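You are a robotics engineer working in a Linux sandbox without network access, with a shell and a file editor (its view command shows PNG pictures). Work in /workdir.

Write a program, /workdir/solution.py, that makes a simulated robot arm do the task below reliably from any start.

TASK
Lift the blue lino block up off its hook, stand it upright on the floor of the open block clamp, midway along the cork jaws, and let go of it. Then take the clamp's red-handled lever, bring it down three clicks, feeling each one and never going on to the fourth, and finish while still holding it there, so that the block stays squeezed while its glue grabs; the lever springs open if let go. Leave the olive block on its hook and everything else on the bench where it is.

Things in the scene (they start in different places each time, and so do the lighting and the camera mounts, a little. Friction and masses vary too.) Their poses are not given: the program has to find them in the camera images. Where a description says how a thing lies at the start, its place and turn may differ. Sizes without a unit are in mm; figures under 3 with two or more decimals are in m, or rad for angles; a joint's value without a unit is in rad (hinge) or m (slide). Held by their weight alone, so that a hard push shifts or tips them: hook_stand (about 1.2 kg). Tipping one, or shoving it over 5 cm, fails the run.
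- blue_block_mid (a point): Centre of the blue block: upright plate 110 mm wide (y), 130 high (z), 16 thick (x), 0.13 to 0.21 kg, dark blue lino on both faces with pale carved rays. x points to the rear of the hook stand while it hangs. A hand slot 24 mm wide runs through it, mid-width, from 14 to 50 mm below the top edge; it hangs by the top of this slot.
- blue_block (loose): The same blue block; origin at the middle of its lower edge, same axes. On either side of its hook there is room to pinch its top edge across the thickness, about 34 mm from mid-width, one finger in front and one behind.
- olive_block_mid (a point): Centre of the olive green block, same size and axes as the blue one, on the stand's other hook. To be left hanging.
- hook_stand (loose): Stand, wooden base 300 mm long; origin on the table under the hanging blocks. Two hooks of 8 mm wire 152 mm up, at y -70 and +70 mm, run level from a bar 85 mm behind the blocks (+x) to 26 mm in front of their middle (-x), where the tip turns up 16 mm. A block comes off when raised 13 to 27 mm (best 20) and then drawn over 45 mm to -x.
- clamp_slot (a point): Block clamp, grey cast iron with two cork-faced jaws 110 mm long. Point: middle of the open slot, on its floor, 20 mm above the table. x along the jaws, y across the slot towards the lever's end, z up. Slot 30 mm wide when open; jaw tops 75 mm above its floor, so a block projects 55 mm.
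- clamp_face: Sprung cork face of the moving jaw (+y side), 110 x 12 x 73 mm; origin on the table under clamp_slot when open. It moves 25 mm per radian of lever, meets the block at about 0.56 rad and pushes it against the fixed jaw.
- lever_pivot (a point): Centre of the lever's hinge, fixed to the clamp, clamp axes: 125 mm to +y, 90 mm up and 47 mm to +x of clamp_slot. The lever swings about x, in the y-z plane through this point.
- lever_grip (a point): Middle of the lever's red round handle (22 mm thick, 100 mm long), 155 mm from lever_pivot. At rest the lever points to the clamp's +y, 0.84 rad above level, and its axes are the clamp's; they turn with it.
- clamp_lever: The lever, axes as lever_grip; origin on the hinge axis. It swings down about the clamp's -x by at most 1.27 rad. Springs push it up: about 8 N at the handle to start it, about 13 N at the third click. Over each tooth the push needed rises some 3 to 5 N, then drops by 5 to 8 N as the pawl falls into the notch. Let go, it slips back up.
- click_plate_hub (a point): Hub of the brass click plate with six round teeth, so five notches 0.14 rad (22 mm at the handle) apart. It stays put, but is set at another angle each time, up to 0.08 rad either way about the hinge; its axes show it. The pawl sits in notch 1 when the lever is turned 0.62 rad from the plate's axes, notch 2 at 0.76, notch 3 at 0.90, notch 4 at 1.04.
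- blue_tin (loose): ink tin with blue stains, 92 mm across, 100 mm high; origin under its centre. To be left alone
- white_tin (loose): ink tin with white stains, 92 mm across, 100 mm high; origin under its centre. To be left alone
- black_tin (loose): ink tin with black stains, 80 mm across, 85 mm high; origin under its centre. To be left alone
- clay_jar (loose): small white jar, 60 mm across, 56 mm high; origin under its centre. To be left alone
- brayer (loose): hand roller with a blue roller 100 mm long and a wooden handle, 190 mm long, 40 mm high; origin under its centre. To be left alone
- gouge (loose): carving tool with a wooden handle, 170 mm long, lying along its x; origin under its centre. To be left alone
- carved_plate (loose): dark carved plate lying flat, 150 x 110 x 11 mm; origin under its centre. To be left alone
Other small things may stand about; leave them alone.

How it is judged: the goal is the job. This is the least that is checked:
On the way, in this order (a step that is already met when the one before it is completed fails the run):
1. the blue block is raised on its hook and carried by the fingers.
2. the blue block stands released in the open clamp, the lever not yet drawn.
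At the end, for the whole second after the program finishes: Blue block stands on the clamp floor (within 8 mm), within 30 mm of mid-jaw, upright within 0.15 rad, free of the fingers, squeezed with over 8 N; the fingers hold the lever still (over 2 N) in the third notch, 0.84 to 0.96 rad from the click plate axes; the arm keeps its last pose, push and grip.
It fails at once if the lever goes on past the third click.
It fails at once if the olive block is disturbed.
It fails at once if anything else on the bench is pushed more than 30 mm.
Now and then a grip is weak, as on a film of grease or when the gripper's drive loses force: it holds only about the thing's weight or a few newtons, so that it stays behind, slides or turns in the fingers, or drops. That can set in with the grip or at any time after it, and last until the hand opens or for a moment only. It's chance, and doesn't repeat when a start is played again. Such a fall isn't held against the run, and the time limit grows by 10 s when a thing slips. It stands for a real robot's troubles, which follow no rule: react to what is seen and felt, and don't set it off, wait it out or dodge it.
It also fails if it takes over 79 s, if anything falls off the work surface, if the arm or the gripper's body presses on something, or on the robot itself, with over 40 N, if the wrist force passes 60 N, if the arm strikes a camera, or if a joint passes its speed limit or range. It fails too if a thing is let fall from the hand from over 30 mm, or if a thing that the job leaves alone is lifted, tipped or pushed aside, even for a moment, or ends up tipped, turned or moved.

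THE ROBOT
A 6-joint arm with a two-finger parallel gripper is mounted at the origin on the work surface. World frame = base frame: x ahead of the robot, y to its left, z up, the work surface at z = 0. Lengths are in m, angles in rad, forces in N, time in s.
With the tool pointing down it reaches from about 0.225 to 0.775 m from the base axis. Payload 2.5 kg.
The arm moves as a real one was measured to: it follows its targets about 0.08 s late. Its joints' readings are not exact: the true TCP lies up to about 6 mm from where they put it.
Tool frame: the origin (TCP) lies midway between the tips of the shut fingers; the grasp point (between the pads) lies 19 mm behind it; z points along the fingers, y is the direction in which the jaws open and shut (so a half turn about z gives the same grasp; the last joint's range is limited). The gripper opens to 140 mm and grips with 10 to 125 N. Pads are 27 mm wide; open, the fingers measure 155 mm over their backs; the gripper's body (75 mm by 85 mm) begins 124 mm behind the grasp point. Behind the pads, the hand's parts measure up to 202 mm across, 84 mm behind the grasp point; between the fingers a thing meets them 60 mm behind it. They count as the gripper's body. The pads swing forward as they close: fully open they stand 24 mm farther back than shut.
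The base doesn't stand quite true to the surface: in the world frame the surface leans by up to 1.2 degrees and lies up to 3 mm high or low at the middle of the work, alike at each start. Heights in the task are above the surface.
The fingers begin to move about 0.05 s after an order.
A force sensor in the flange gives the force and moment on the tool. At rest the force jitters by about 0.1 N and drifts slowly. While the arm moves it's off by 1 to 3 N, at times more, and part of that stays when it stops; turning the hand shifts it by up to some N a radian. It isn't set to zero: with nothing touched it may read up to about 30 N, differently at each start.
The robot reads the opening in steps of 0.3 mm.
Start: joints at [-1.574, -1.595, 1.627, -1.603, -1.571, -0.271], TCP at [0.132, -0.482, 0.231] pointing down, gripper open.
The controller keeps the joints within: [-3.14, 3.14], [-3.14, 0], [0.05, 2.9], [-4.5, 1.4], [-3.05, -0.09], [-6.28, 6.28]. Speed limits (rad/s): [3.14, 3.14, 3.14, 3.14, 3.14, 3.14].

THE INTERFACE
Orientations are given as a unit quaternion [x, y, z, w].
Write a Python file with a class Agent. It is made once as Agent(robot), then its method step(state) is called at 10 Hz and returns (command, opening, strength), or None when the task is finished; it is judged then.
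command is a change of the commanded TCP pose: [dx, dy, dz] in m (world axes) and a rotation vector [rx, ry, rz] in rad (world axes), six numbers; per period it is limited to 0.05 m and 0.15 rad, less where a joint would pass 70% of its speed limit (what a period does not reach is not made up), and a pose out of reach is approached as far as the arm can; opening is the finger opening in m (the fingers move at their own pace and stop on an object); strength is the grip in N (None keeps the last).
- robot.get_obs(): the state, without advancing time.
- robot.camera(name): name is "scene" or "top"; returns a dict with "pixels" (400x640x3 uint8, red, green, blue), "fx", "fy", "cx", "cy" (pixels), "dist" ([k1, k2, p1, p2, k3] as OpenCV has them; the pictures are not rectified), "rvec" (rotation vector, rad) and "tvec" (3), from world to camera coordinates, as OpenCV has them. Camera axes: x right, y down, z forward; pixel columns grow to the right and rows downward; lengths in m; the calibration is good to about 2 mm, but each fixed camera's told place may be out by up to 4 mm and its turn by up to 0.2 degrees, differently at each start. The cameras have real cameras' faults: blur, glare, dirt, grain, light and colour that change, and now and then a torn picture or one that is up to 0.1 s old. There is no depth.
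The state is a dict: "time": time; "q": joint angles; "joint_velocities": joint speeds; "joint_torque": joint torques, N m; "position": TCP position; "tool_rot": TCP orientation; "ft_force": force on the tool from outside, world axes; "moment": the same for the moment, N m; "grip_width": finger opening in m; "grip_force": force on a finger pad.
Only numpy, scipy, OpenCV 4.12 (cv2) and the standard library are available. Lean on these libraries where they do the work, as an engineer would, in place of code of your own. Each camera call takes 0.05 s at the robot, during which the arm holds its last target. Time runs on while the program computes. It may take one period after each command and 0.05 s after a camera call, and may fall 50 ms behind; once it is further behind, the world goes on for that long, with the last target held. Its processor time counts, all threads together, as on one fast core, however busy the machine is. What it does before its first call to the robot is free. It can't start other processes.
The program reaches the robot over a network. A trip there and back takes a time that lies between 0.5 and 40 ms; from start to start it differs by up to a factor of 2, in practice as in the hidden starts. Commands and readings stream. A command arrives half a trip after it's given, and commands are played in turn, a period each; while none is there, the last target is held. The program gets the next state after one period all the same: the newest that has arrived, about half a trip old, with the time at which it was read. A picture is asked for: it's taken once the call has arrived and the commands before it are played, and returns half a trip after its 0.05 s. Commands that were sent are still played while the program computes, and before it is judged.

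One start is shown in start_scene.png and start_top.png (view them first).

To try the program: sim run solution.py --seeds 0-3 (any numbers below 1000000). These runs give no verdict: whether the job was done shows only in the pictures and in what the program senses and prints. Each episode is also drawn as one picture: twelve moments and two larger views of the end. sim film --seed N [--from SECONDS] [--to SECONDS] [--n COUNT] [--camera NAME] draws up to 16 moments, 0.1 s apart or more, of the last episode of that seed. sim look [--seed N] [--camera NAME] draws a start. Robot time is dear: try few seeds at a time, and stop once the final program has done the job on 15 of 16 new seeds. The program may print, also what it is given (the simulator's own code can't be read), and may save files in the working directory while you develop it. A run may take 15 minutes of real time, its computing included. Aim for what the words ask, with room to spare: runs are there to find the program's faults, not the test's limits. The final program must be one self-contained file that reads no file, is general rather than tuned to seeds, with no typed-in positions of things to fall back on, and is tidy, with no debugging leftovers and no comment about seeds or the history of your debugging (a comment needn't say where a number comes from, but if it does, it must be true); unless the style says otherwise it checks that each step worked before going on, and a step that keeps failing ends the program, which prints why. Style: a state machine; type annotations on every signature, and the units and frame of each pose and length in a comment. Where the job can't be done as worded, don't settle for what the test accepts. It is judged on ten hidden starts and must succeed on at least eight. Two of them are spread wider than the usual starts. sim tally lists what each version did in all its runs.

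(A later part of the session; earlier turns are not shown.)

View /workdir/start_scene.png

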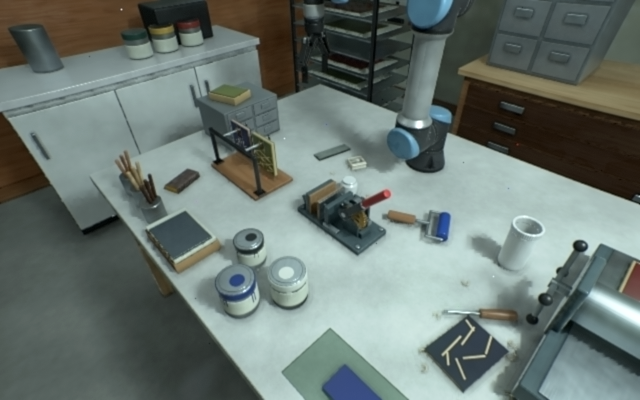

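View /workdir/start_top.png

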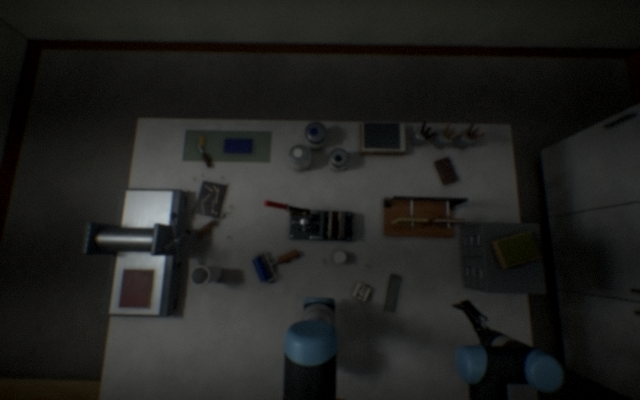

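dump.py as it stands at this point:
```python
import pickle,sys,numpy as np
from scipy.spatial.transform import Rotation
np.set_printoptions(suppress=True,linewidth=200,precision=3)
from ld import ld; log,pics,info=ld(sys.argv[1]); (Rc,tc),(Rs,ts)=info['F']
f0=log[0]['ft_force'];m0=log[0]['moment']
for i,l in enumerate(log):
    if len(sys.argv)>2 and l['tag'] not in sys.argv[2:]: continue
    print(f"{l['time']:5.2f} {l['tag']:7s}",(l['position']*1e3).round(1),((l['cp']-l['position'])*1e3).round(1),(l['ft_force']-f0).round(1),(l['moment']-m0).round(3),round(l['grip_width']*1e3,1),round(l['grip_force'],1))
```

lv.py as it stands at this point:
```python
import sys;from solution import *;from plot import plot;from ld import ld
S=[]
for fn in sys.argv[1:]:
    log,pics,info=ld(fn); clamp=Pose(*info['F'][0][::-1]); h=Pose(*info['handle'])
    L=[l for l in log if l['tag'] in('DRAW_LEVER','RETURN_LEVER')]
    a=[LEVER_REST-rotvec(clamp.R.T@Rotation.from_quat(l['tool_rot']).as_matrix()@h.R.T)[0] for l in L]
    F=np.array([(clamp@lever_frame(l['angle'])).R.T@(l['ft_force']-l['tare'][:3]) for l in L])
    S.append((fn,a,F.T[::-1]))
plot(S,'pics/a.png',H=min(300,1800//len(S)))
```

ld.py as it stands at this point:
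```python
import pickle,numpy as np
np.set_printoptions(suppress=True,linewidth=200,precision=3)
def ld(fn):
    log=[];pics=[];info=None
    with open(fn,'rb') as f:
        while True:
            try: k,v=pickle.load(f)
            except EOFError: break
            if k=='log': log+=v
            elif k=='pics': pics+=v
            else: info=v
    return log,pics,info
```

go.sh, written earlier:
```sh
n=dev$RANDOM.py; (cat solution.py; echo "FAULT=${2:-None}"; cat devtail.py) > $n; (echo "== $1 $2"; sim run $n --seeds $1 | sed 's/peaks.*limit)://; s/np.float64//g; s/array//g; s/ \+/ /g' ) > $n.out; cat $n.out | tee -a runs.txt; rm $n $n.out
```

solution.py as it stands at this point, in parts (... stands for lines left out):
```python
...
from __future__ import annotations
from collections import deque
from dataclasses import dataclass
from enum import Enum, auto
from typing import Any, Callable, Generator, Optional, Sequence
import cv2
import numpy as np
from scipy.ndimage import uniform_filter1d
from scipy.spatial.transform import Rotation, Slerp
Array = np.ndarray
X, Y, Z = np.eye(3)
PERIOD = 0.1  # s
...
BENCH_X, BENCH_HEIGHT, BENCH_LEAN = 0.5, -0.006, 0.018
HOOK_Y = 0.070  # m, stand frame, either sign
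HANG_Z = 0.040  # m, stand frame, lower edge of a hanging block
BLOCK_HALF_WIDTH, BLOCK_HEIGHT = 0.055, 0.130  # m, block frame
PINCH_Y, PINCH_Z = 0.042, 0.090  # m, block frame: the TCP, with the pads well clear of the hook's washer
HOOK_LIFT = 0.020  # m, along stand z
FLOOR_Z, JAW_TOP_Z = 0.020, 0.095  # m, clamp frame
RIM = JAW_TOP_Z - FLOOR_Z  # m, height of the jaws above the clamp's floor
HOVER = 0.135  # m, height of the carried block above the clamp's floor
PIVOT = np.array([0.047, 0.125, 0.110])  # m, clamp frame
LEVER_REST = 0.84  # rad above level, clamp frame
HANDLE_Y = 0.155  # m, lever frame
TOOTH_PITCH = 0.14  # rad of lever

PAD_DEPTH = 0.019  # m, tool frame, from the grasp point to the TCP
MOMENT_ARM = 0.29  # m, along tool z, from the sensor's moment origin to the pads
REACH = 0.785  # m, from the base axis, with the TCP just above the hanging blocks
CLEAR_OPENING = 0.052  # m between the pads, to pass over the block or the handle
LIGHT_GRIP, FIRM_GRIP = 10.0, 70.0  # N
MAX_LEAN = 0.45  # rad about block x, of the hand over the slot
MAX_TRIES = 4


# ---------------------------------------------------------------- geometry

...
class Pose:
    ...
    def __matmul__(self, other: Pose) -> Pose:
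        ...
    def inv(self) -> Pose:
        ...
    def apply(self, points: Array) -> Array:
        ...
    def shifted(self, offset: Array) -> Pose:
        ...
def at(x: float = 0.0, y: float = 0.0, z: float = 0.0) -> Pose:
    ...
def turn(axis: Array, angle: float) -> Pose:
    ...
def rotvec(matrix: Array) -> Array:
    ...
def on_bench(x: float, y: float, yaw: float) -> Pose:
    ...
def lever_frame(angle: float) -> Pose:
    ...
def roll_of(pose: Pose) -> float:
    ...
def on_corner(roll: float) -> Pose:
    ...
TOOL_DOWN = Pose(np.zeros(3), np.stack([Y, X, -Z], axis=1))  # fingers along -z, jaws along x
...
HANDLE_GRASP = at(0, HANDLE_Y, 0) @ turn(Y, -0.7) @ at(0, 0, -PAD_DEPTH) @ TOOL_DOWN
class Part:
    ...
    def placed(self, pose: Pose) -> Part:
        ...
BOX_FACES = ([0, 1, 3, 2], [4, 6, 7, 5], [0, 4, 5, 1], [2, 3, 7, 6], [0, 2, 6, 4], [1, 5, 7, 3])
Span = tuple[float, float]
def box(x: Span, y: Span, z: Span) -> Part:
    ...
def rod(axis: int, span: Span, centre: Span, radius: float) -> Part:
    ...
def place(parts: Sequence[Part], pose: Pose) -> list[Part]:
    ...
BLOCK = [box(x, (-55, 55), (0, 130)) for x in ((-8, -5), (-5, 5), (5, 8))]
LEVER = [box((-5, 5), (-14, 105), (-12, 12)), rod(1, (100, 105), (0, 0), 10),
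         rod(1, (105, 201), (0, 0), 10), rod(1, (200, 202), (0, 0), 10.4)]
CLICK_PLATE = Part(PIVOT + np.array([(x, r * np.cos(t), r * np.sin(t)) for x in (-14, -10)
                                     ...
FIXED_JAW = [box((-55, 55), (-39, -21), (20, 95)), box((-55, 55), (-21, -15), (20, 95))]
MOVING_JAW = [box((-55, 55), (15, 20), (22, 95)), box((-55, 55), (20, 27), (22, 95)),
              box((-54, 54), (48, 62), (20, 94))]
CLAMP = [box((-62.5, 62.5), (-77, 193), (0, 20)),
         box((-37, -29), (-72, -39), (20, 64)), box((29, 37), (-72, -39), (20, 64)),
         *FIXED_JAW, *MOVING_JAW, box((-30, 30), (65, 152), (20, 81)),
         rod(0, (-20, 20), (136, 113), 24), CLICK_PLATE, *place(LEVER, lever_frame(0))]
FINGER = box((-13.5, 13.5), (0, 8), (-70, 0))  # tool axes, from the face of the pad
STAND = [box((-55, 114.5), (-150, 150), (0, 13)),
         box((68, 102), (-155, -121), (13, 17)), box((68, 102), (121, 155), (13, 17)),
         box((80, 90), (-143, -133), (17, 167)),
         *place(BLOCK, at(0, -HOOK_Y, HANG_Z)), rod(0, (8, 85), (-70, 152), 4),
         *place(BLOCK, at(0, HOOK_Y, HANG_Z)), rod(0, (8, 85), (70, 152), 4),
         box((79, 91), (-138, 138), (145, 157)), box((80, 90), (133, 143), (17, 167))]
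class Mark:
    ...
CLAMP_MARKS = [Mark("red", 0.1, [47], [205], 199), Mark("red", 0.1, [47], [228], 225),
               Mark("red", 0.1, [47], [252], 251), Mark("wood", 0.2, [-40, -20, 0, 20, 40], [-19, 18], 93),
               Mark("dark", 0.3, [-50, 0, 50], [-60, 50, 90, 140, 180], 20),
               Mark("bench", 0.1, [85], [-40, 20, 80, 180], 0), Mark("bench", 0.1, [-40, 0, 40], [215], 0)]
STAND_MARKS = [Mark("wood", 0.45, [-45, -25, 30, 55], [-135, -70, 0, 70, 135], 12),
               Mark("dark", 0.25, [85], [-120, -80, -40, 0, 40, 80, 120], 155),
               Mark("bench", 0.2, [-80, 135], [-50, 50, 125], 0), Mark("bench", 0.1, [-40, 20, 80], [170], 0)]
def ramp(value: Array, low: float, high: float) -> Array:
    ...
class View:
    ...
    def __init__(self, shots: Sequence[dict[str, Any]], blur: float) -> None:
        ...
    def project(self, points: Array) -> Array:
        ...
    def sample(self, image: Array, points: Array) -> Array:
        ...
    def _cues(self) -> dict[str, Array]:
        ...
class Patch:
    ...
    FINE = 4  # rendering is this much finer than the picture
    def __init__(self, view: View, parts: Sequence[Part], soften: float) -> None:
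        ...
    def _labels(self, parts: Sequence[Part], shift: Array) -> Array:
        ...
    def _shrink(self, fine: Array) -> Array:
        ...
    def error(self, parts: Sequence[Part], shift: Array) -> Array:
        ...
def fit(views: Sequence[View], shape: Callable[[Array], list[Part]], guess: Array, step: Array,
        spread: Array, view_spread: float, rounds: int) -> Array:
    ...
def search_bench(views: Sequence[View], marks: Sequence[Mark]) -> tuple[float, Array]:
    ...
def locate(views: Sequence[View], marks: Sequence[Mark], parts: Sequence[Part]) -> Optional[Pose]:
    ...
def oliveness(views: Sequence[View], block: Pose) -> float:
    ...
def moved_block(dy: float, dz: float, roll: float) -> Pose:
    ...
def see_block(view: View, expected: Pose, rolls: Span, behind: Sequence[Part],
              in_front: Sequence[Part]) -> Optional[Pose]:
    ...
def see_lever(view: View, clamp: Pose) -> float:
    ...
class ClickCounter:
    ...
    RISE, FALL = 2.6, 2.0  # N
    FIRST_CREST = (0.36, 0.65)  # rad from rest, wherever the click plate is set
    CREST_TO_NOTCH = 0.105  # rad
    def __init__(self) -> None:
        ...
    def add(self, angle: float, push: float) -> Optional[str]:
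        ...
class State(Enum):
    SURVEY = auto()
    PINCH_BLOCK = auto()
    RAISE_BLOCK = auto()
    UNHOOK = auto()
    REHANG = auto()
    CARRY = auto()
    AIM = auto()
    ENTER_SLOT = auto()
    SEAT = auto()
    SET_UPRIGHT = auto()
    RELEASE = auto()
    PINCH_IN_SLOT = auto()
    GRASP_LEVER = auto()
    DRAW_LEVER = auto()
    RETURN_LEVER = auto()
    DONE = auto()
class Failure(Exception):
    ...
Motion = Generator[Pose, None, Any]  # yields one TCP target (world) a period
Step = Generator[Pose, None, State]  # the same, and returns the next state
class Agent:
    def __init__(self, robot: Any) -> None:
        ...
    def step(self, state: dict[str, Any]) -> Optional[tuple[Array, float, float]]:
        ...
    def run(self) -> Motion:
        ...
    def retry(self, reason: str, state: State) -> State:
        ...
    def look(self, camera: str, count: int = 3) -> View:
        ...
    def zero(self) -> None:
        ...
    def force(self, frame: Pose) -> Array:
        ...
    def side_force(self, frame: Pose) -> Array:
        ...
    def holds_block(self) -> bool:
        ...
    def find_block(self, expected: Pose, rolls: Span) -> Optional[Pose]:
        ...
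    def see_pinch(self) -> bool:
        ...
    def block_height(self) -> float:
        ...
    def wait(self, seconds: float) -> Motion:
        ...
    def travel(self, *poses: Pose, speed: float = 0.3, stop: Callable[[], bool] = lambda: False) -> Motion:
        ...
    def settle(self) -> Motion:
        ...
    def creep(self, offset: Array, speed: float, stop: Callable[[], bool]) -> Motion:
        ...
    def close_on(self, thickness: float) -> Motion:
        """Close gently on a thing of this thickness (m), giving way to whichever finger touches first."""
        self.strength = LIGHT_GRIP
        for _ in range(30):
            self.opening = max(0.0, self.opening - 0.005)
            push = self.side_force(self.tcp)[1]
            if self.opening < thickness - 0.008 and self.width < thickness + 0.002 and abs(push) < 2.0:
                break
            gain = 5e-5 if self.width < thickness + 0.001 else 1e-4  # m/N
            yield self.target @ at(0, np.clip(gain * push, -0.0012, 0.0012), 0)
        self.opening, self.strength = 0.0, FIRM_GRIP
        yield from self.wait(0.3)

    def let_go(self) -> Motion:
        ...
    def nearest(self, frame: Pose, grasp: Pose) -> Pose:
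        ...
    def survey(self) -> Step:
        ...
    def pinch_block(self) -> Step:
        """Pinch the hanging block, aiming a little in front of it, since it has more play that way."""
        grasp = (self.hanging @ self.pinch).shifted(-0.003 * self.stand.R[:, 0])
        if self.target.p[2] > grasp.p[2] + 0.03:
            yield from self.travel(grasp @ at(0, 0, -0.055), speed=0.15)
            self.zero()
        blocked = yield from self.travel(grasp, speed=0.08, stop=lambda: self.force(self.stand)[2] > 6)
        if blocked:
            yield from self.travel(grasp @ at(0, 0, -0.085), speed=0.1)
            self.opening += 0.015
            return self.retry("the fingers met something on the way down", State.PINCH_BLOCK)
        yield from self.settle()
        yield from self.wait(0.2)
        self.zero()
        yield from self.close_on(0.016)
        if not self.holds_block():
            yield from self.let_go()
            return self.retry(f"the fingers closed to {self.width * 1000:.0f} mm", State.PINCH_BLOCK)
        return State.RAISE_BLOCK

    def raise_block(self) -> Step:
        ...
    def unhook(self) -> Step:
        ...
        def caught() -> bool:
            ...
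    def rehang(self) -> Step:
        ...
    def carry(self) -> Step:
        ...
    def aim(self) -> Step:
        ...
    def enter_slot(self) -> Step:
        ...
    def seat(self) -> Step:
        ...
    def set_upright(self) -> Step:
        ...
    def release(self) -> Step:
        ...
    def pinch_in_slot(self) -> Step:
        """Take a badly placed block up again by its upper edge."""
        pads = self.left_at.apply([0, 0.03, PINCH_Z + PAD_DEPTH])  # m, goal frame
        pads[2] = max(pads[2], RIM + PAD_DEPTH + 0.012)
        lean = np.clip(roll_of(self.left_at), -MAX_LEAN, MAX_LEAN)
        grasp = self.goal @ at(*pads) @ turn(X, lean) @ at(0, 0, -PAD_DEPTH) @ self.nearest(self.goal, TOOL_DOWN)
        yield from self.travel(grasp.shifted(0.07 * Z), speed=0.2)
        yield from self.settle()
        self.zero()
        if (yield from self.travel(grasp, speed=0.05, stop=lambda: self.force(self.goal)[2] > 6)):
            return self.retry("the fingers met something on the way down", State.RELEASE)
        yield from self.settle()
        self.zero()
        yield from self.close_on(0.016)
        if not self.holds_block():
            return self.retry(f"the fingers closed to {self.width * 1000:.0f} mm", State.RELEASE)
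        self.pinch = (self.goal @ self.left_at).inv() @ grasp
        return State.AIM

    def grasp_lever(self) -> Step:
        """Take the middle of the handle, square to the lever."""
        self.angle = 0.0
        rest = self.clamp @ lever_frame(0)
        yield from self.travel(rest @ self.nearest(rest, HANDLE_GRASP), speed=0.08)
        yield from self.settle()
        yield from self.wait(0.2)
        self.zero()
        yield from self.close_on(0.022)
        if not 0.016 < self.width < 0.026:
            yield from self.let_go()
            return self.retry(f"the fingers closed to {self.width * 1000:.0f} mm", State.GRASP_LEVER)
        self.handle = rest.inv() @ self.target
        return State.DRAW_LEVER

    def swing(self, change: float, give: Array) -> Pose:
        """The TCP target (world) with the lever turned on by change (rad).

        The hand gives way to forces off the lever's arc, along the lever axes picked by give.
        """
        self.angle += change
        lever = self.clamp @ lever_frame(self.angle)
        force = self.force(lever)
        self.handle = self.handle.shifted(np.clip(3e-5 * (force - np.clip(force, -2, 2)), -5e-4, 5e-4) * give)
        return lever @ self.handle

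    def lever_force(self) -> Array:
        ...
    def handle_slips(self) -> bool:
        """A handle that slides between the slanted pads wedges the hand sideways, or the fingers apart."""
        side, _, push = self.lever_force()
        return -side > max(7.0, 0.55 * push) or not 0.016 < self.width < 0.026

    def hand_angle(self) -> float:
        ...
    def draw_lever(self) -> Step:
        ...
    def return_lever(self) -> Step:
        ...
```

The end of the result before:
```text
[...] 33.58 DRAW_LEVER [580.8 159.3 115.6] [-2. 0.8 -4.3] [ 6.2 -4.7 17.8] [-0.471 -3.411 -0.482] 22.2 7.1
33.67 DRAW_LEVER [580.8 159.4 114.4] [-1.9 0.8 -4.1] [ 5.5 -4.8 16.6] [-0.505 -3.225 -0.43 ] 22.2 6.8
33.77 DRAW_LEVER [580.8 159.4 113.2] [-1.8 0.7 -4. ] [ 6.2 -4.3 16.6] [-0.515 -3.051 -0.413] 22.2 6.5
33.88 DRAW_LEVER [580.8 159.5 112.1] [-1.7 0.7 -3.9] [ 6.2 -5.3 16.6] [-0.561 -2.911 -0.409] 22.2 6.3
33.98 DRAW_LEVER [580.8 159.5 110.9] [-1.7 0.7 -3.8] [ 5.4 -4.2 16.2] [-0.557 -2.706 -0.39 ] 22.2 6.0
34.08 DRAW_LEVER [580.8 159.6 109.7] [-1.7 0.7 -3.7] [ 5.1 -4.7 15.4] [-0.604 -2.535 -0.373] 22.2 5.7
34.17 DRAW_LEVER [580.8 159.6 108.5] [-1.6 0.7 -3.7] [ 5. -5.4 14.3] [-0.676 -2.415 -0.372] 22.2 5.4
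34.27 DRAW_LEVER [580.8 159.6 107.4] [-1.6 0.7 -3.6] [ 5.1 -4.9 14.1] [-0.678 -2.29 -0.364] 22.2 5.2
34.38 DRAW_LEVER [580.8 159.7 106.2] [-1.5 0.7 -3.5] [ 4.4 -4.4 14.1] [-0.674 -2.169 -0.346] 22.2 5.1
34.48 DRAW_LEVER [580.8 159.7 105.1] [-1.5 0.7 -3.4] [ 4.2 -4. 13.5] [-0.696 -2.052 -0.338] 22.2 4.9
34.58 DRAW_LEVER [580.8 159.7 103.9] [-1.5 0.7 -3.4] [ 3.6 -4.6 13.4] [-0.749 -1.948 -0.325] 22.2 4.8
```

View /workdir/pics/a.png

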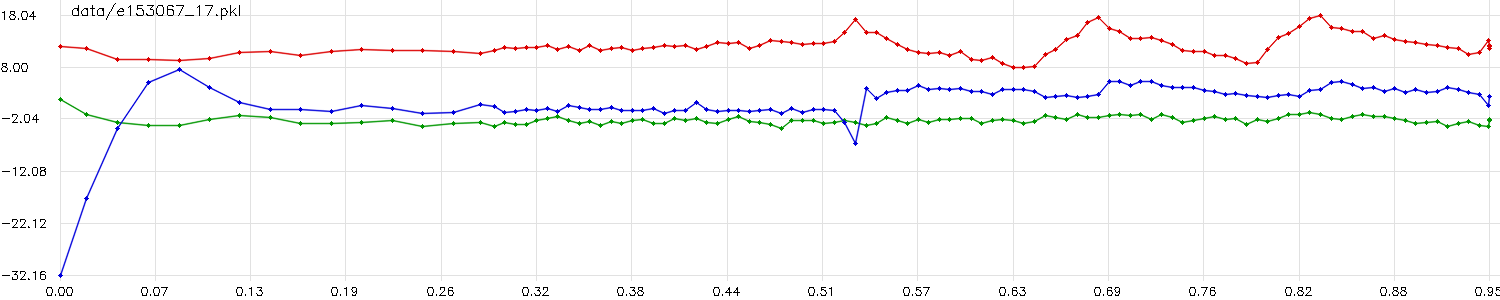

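```bash
cd /workdir; cat > e5.py <<'E'
exec(open('ed.py').read())
rep("-side > max(7.0, 0.55 * push)","side > max(8.0, 0.7 * push)")
rep('''        self.opening, self.strength = 0.0, FIRM_GRIP
        yield from self.wait(0.3)
''','''        self.opening = 0.0

    def firm_up(self) -> Motion:
        self.strength = BLOCK_GRIP
        yield from self.wait(0.3)
''')
s=s.replace("        yield from self.close_on(0.016)\n","        yield from self.close_on(0.016)\n        yield from self.firm_up()\n")
rep("LIGHT_GRIP, FIRM_GRIP = 10.0, 70.0","LIGHT_GRIP, BLOCK_GRIP, HANDLE_GRIP = 10.0, 70.0, 50.0")
rep('''        self.handle = rest.inv() @ self.target
''','''        self.handle = rest.inv() @ self.target
        for _ in range(25):  # the pads swing forward as they tighten, so tighten slowly and give way
            if abs(self.lever_force()[0]) < 6.0:
                if self.strength >= HANDLE_GRIP:
                    break
                self.strength += 5.0
            yield self.swing(0.0, X + Y)
''')
rep("3e-5 * (force","2.5e-5 * (force")
open('solution.py','w').write(s)
E
python3 e5.py; bash go.sh 6-6 "('DRAW_LEVER',75,999,-.0222)"; f=$(ls -t data/e*|head -1); python3 dump.py $f GRASP_LEVER | tr -s ' ' | tail -26;  bash go.sh 7-7 "('DRAW_LEVER',60,3,.045)"; g=$(ls -t data/e*|head -1);  bash go.sh 11-11 "('CARRY',8,2,.0160)"; python3 lv.py $f $g
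```

View /workdir/pics/a.png

```text
== 6-6 ('DRAW_LEVER',75,999,-.0222)
seed 6: ran (53.43 s, 3.16 s of it while the program computed)
 {'wrist_N': 24.42, 'joint_speed': 0.44}
 printed:
 /workdir/data/e153667_71.pkl
 dev RAISE_BLOCK ((2.45), (0.09))
 dev AIM (([-5.5, 6.1, -1.2]), ([ 0.029, 0. , -0. ]))
 dev seat -1.1
 dev SEAT (([ 2.5, -1.1, 0.9]), ([-0.024, -0. , -0. ]))
 dev RELEASE (([ 0. , 0.4, -0.4]), ([-0.002, -0. , -0. ]))
 DRAW_LEVER: the push fell to 11.3 N; going to RETURN_LEVER.
 Done: the block is clamped and the lever is held in the third notch.
 dev DRAW_LEVER (([0.535, 0.674, 0.807]), 0.918, 0.013, (13.6))
 SURVEY 0.0, PINCH_BLOCK 4.3, RAISE_BLOCK 7.3, UNHOOK 8.6, CARRY 10.6, AIM 13.3, ENTER_SLOT 13.9, SEAT 16.8, RELEASE 19.4, GRASP_LEVER 23.2, DRAW_LEVER 27.0, RETURN_LEVER 34.6, GRASP_LEVER 38.0, DRAW_LEVER 41.0, DONE 52.1
seed 6 drawn, picture: /workdir/pics/film_33_6.png
1 run
38.54 GRASP_LEVER [581.3 120.4 208.3] [-0. -0. -0.] [ 0.3 -0.8 4.1] [-1.383 0.899 0.869] 52.0 0.0
38.64 GRASP_LEVER [581.3 120.4 208.3] [-0. 0. 0.] [ 0.3 -0.9 4.1] [-1.383 0.894 0.858] 52.0 0.0
38.74 GRASP_LEVER [581.3 120.4 208.3] [-0. -0. -0.] [ 0.5 -1.1 4.1] [-1.382 0.891 0.864] 52.0 0.0
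38.84 GRASP_LEVER [581.3 120.4 208.3] [-0. -0. 0.] [ 0.5 -1. 4.1] [-1.389 0.886 0.868] 52.0 0.0
38.94 GRASP_LEVER [581.3 120.4 208.3] [-0. 0. 0.] [ 0.6 -0.9 4.1] [-1.386 0.896 0.86 ] 48.4 0.0
39.04 GRASP_LEVER [581.3 120.4 208.3] [-0. -0. 0.] [ 0.5 -1. 4.1] [-1.385 0.896 0.867] 43.4 0.0
39.14 GRASP_LEVER [581.3 120.4 208.3] [-0. 0. 0.] [ 0.5 -0.9 4.1] [-1.379 0.896 0.865] 38.6 0.0
39.24 GRASP_LEVER [581.3 120.4 208.3] [-0. -0. 0.] [ 0.4 -1. 4.2] [-1.391 0.889 0.864] 33.6 0.0
39.34 GRASP_LEVER [581.3 120.4 208.4] [-0.1 0. -0.1] [13.4 -6.6 7.1] [-1.782 -2.003 -2.815] 28.6 7.3
39.44 GRASP_LEVER [582.1 119.7 209. ] [ 0.2 0.2 -0.2] [24.6 -4.6 1.9] [-2.362 -2.963 -4.529] 26.1 10.4
39.54 GRASP_LEVER [583. 119.1 209.6] [ 0.2 0.3 -0.3] [24.2 -4.5 1.5] [-2.301 -2.872 -4.366] 23.6 10.1
39.64 GRASP_LEVER [584. 118.6 210. ] [ 0.2 0.3 -0.2] [16.1 -5. 2.4] [-2.13 -1.727 -2.725] 21.7 9.9
39.74 GRASP_LEVER [584.4 118.5 210. ] [0.4 0.1 0.1] [-6.3 -7.1 6.9] [-1.604 1.146 1.364] 21.7 11.0
39.84 GRASP_LEVER [584.7 118.5 210. ] [0. 0.1 0.1] [-17.4 -8.4 9.5] [-1.381 2.681 3.486] 21.7 12.1
39.94 GRASP_LEVER [584.6 118.4 210. ] [-0.3 0.1 0.1] [-11.8 -7.3 7.6] [-1.594 2.106 2.546] 21.7 11.7
40.04 GRASP_LEVER [584.3 118.4 210.1] [-0.3 0.2 -0. ] [ 0.7 -3.7 3.2] [-1.854 0.787 0.658] 21.7 10.6
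40.14 GRASP_LEVER [584.2 118.3 210.2] [-0.2 0.2 -0.1] [ 7.2 -1.7 1.4] [-2.032 0.022 -0.306] 21.1 17.2
40.24 GRASP_LEVER [584.2 118.3 210.2] [-0.1 0.2 -0.1] [ 6.9 -1.9 1.9] [-1.988 -0.018 -0.307] 21.1 17.2
40.34 GRASP_LEVER [584.3 118.4 210.1] [-0. 0.2 -0.1] [ 2.8 -2.4 2.8] [-1.827 0.395 0.384] 21.1 17.4
40.44 GRASP_LEVER [584.3 118.4 210.2] [-0.1 0.2 -0.1] [-1.2 -3.5 4.3] [-1.736 0.795 1.054] 21.1 20.8
40.54 GRASP_LEVER [584.3 118.4 210.2] [-0.1 0.1 -0.1] [-2.9 -4.1 4.7] [-1.753 0.958 1.335] 20.8 26.3
40.64 GRASP_LEVER [584.3 118.4 210.2] [-0.1 0.2 -0.1] [-3.4 -4.3 5.1] [-1.798 1.007 1.451] 20.6 30.6
40.74 GRASP_LEVER [584.3 118.3 210.2] [-0.1 0.2 -0.1] [-3.2 -4.7 5.1] [-1.89 0.946 1.375] 20.3 35.7
40.84 GRASP_LEVER [584.3 118.3 210.2] [-0.2 0.3 -0.1] [-2.4 -5. 4.7] [-2.007 0.824 1.194] 20.0 40.4
40.94 GRASP_LEVER [584.2 118.3 210.2] [-0.2 0.3 -0.1] [-1.7 -4.9 4.3] [-2.067 0.734 1.099] 20.0 45.4
41.04 GRASP_LEVER [584.2 118.2 210.2] [-0.2 0.3 -0.2] [-1.9 -5. 4.4] [-2.1 0.704 1.1 ] 19.7 50.2
== 7-7 ('DRAW_LEVER',60,3,.045)
seed 7: stopped at 34.48 s: the force at the wrist passed 60 N (34.48 s, 3.61 s of it while the program computed)
 {'wrist_N': 63.42, 'joint_speed': 0.4}
 printed:
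 /workdir/data/e154205_9.pkl
 dev RAISE_BLOCK ((2.84), (0.07))
 dev AIM (([-8.1, 19.7, -0.5]), ([0.003, 0. , 0. ]))
 dev seat 0.4
 dev SEAT (([ 2.8, -3.1, 0.2]), ([-0.005, 0. , -0. ]))
 dev RELEASE (([ 0. , -0.5, -2.3]), ([-0.007, 0. , -0. ]))
 DRAW_LEVER: the handle slips in the fingers; going to RETURN_LEVER.
seed 7 drawn, picture: /workdir/pics/film_34_7.png
1 run
== 11-11 ('CARRY',8,2,.0160)
seed 11: ran (13.35 s, 2.5 s of it while the program computed)
 {'wrist_N': 3.44, 'joint_speed': 0.52}
 printed:
 /workdir/data/e154597_35.pkl
 dev RAISE_BLOCK ((3.29), (0.086))
 Gave up in CARRY: the block fell.
 SURVEY 0.0, PINCH_BLOCK 4.5, RAISE_BLOCK 7.5, UNHOOK 8.8, CARRY 10.8
seed 11 drawn, picture: /workdir/pics/film_35_11.png
1 run
```

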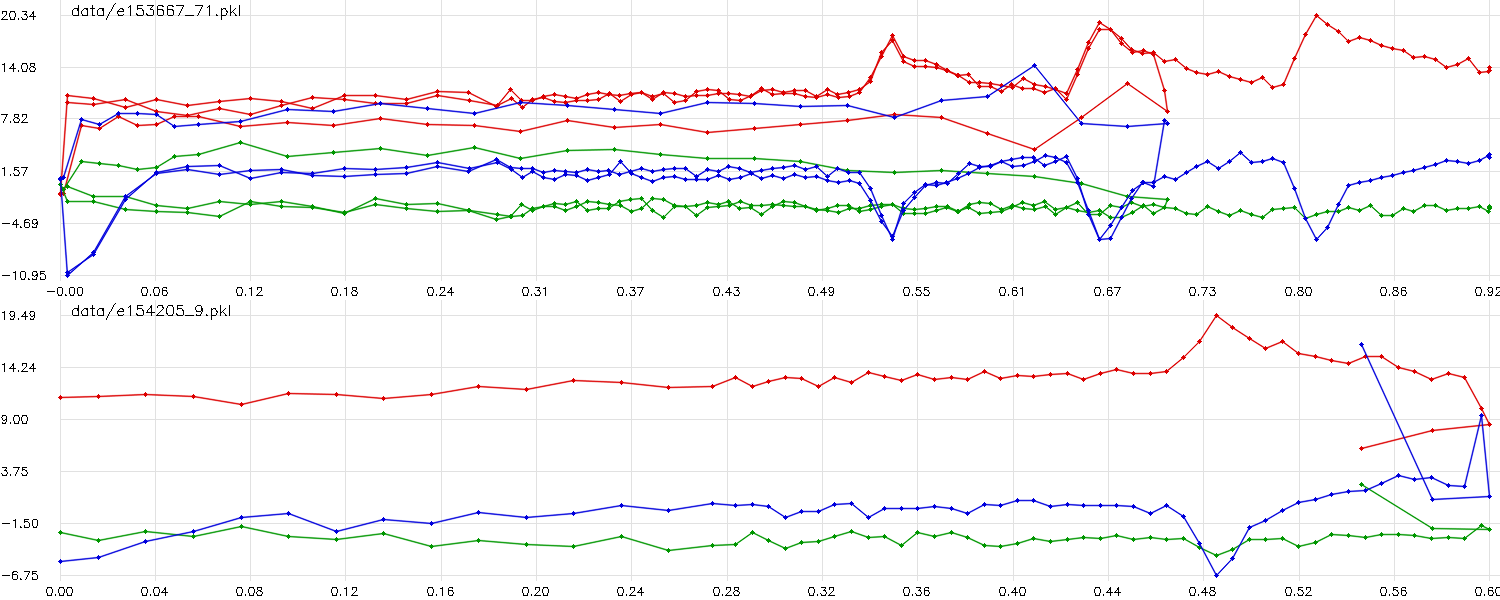

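```bash
cd /workdir; cat > t5.py <<'E'
from solution import *; from ld import ld; import glob
for fn in sorted(glob.glob('data/e149*')+glob.glob('data/e145*')):
    log,pics,info=ld(fn); clamp=Pose(*info['F'][0][::-1])
    l=[l for l in log if l['tag']=='DRAW_LEVER'][20]; p=clamp.inv().apply(l['position'])
    print(fn,'lever x err',round(p[0]*1e3-47,1),'pinch',(info['pinch'][0]*1e3).round(1),'clamp',clamp.p.round(3))
E
python3 t5.py
```

View /workdir/pics/film_33_6.png

View /workdir/pics/film_35_11.png

```text
data/e145732_54.pkl lever x err 4.2 pinch [ 0. 42. 90.] clamp [ 0.471  0.114 -0.004]
data/e145732_65.pkl lever x err 9.0 pinch [ 0. 42. 90.] clamp [ 0.484  0.081 -0.005]
data/e145733_30.pkl lever x err 5.6 pinch [ 0. 42. 90.] clamp [ 0.566  0.092 -0.006]
data/e145733_42.pkl lever x err 2.0 pinch [ 0. 42. 90.] clamp [ 0.567  0.002 -0.006]
data/e149517_65.pkl lever x err 4.3 pinch [ 0.  41.1 86.6] clamp [ 0.597 -0.075 -0.007]
data/e149518_3.pkl lever x err 6.9 pinch [ 0.  31.1 85.5] clamp [ 0.516  0.039 -0.005]
data/e149519_89.pkl lever x err 4.2 pinch [ 0.  39.3 87.3] clamp [ 0.54  -0.123 -0.006]
data/e149520_54.pkl lever x err 2.2 pinch [ 0.  42.5 87.4] clamp [ 0.466 -0.015 -0.004]
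data/e149935_33.pkl lever x err 3.7 pinch [ 0.  41.1 91.5] clamp [ 0.498 -0.058 -0.005]
data/e149945_63.pkl lever x err 6.9 pinch [ 0.  35.  82.8] clamp [ 0.538 -0.006 -0.006]
data/e149945_92.pkl lever x err 4.3 pinch [ 0.  43.3 88.7] clamp [ 0.574  0.026 -0.006]
data/e149958_73.pkl lever x err 2.1 pinch [ 0.  40.9 89.9] clamp [ 0.621 -0.045 -0.007]
```

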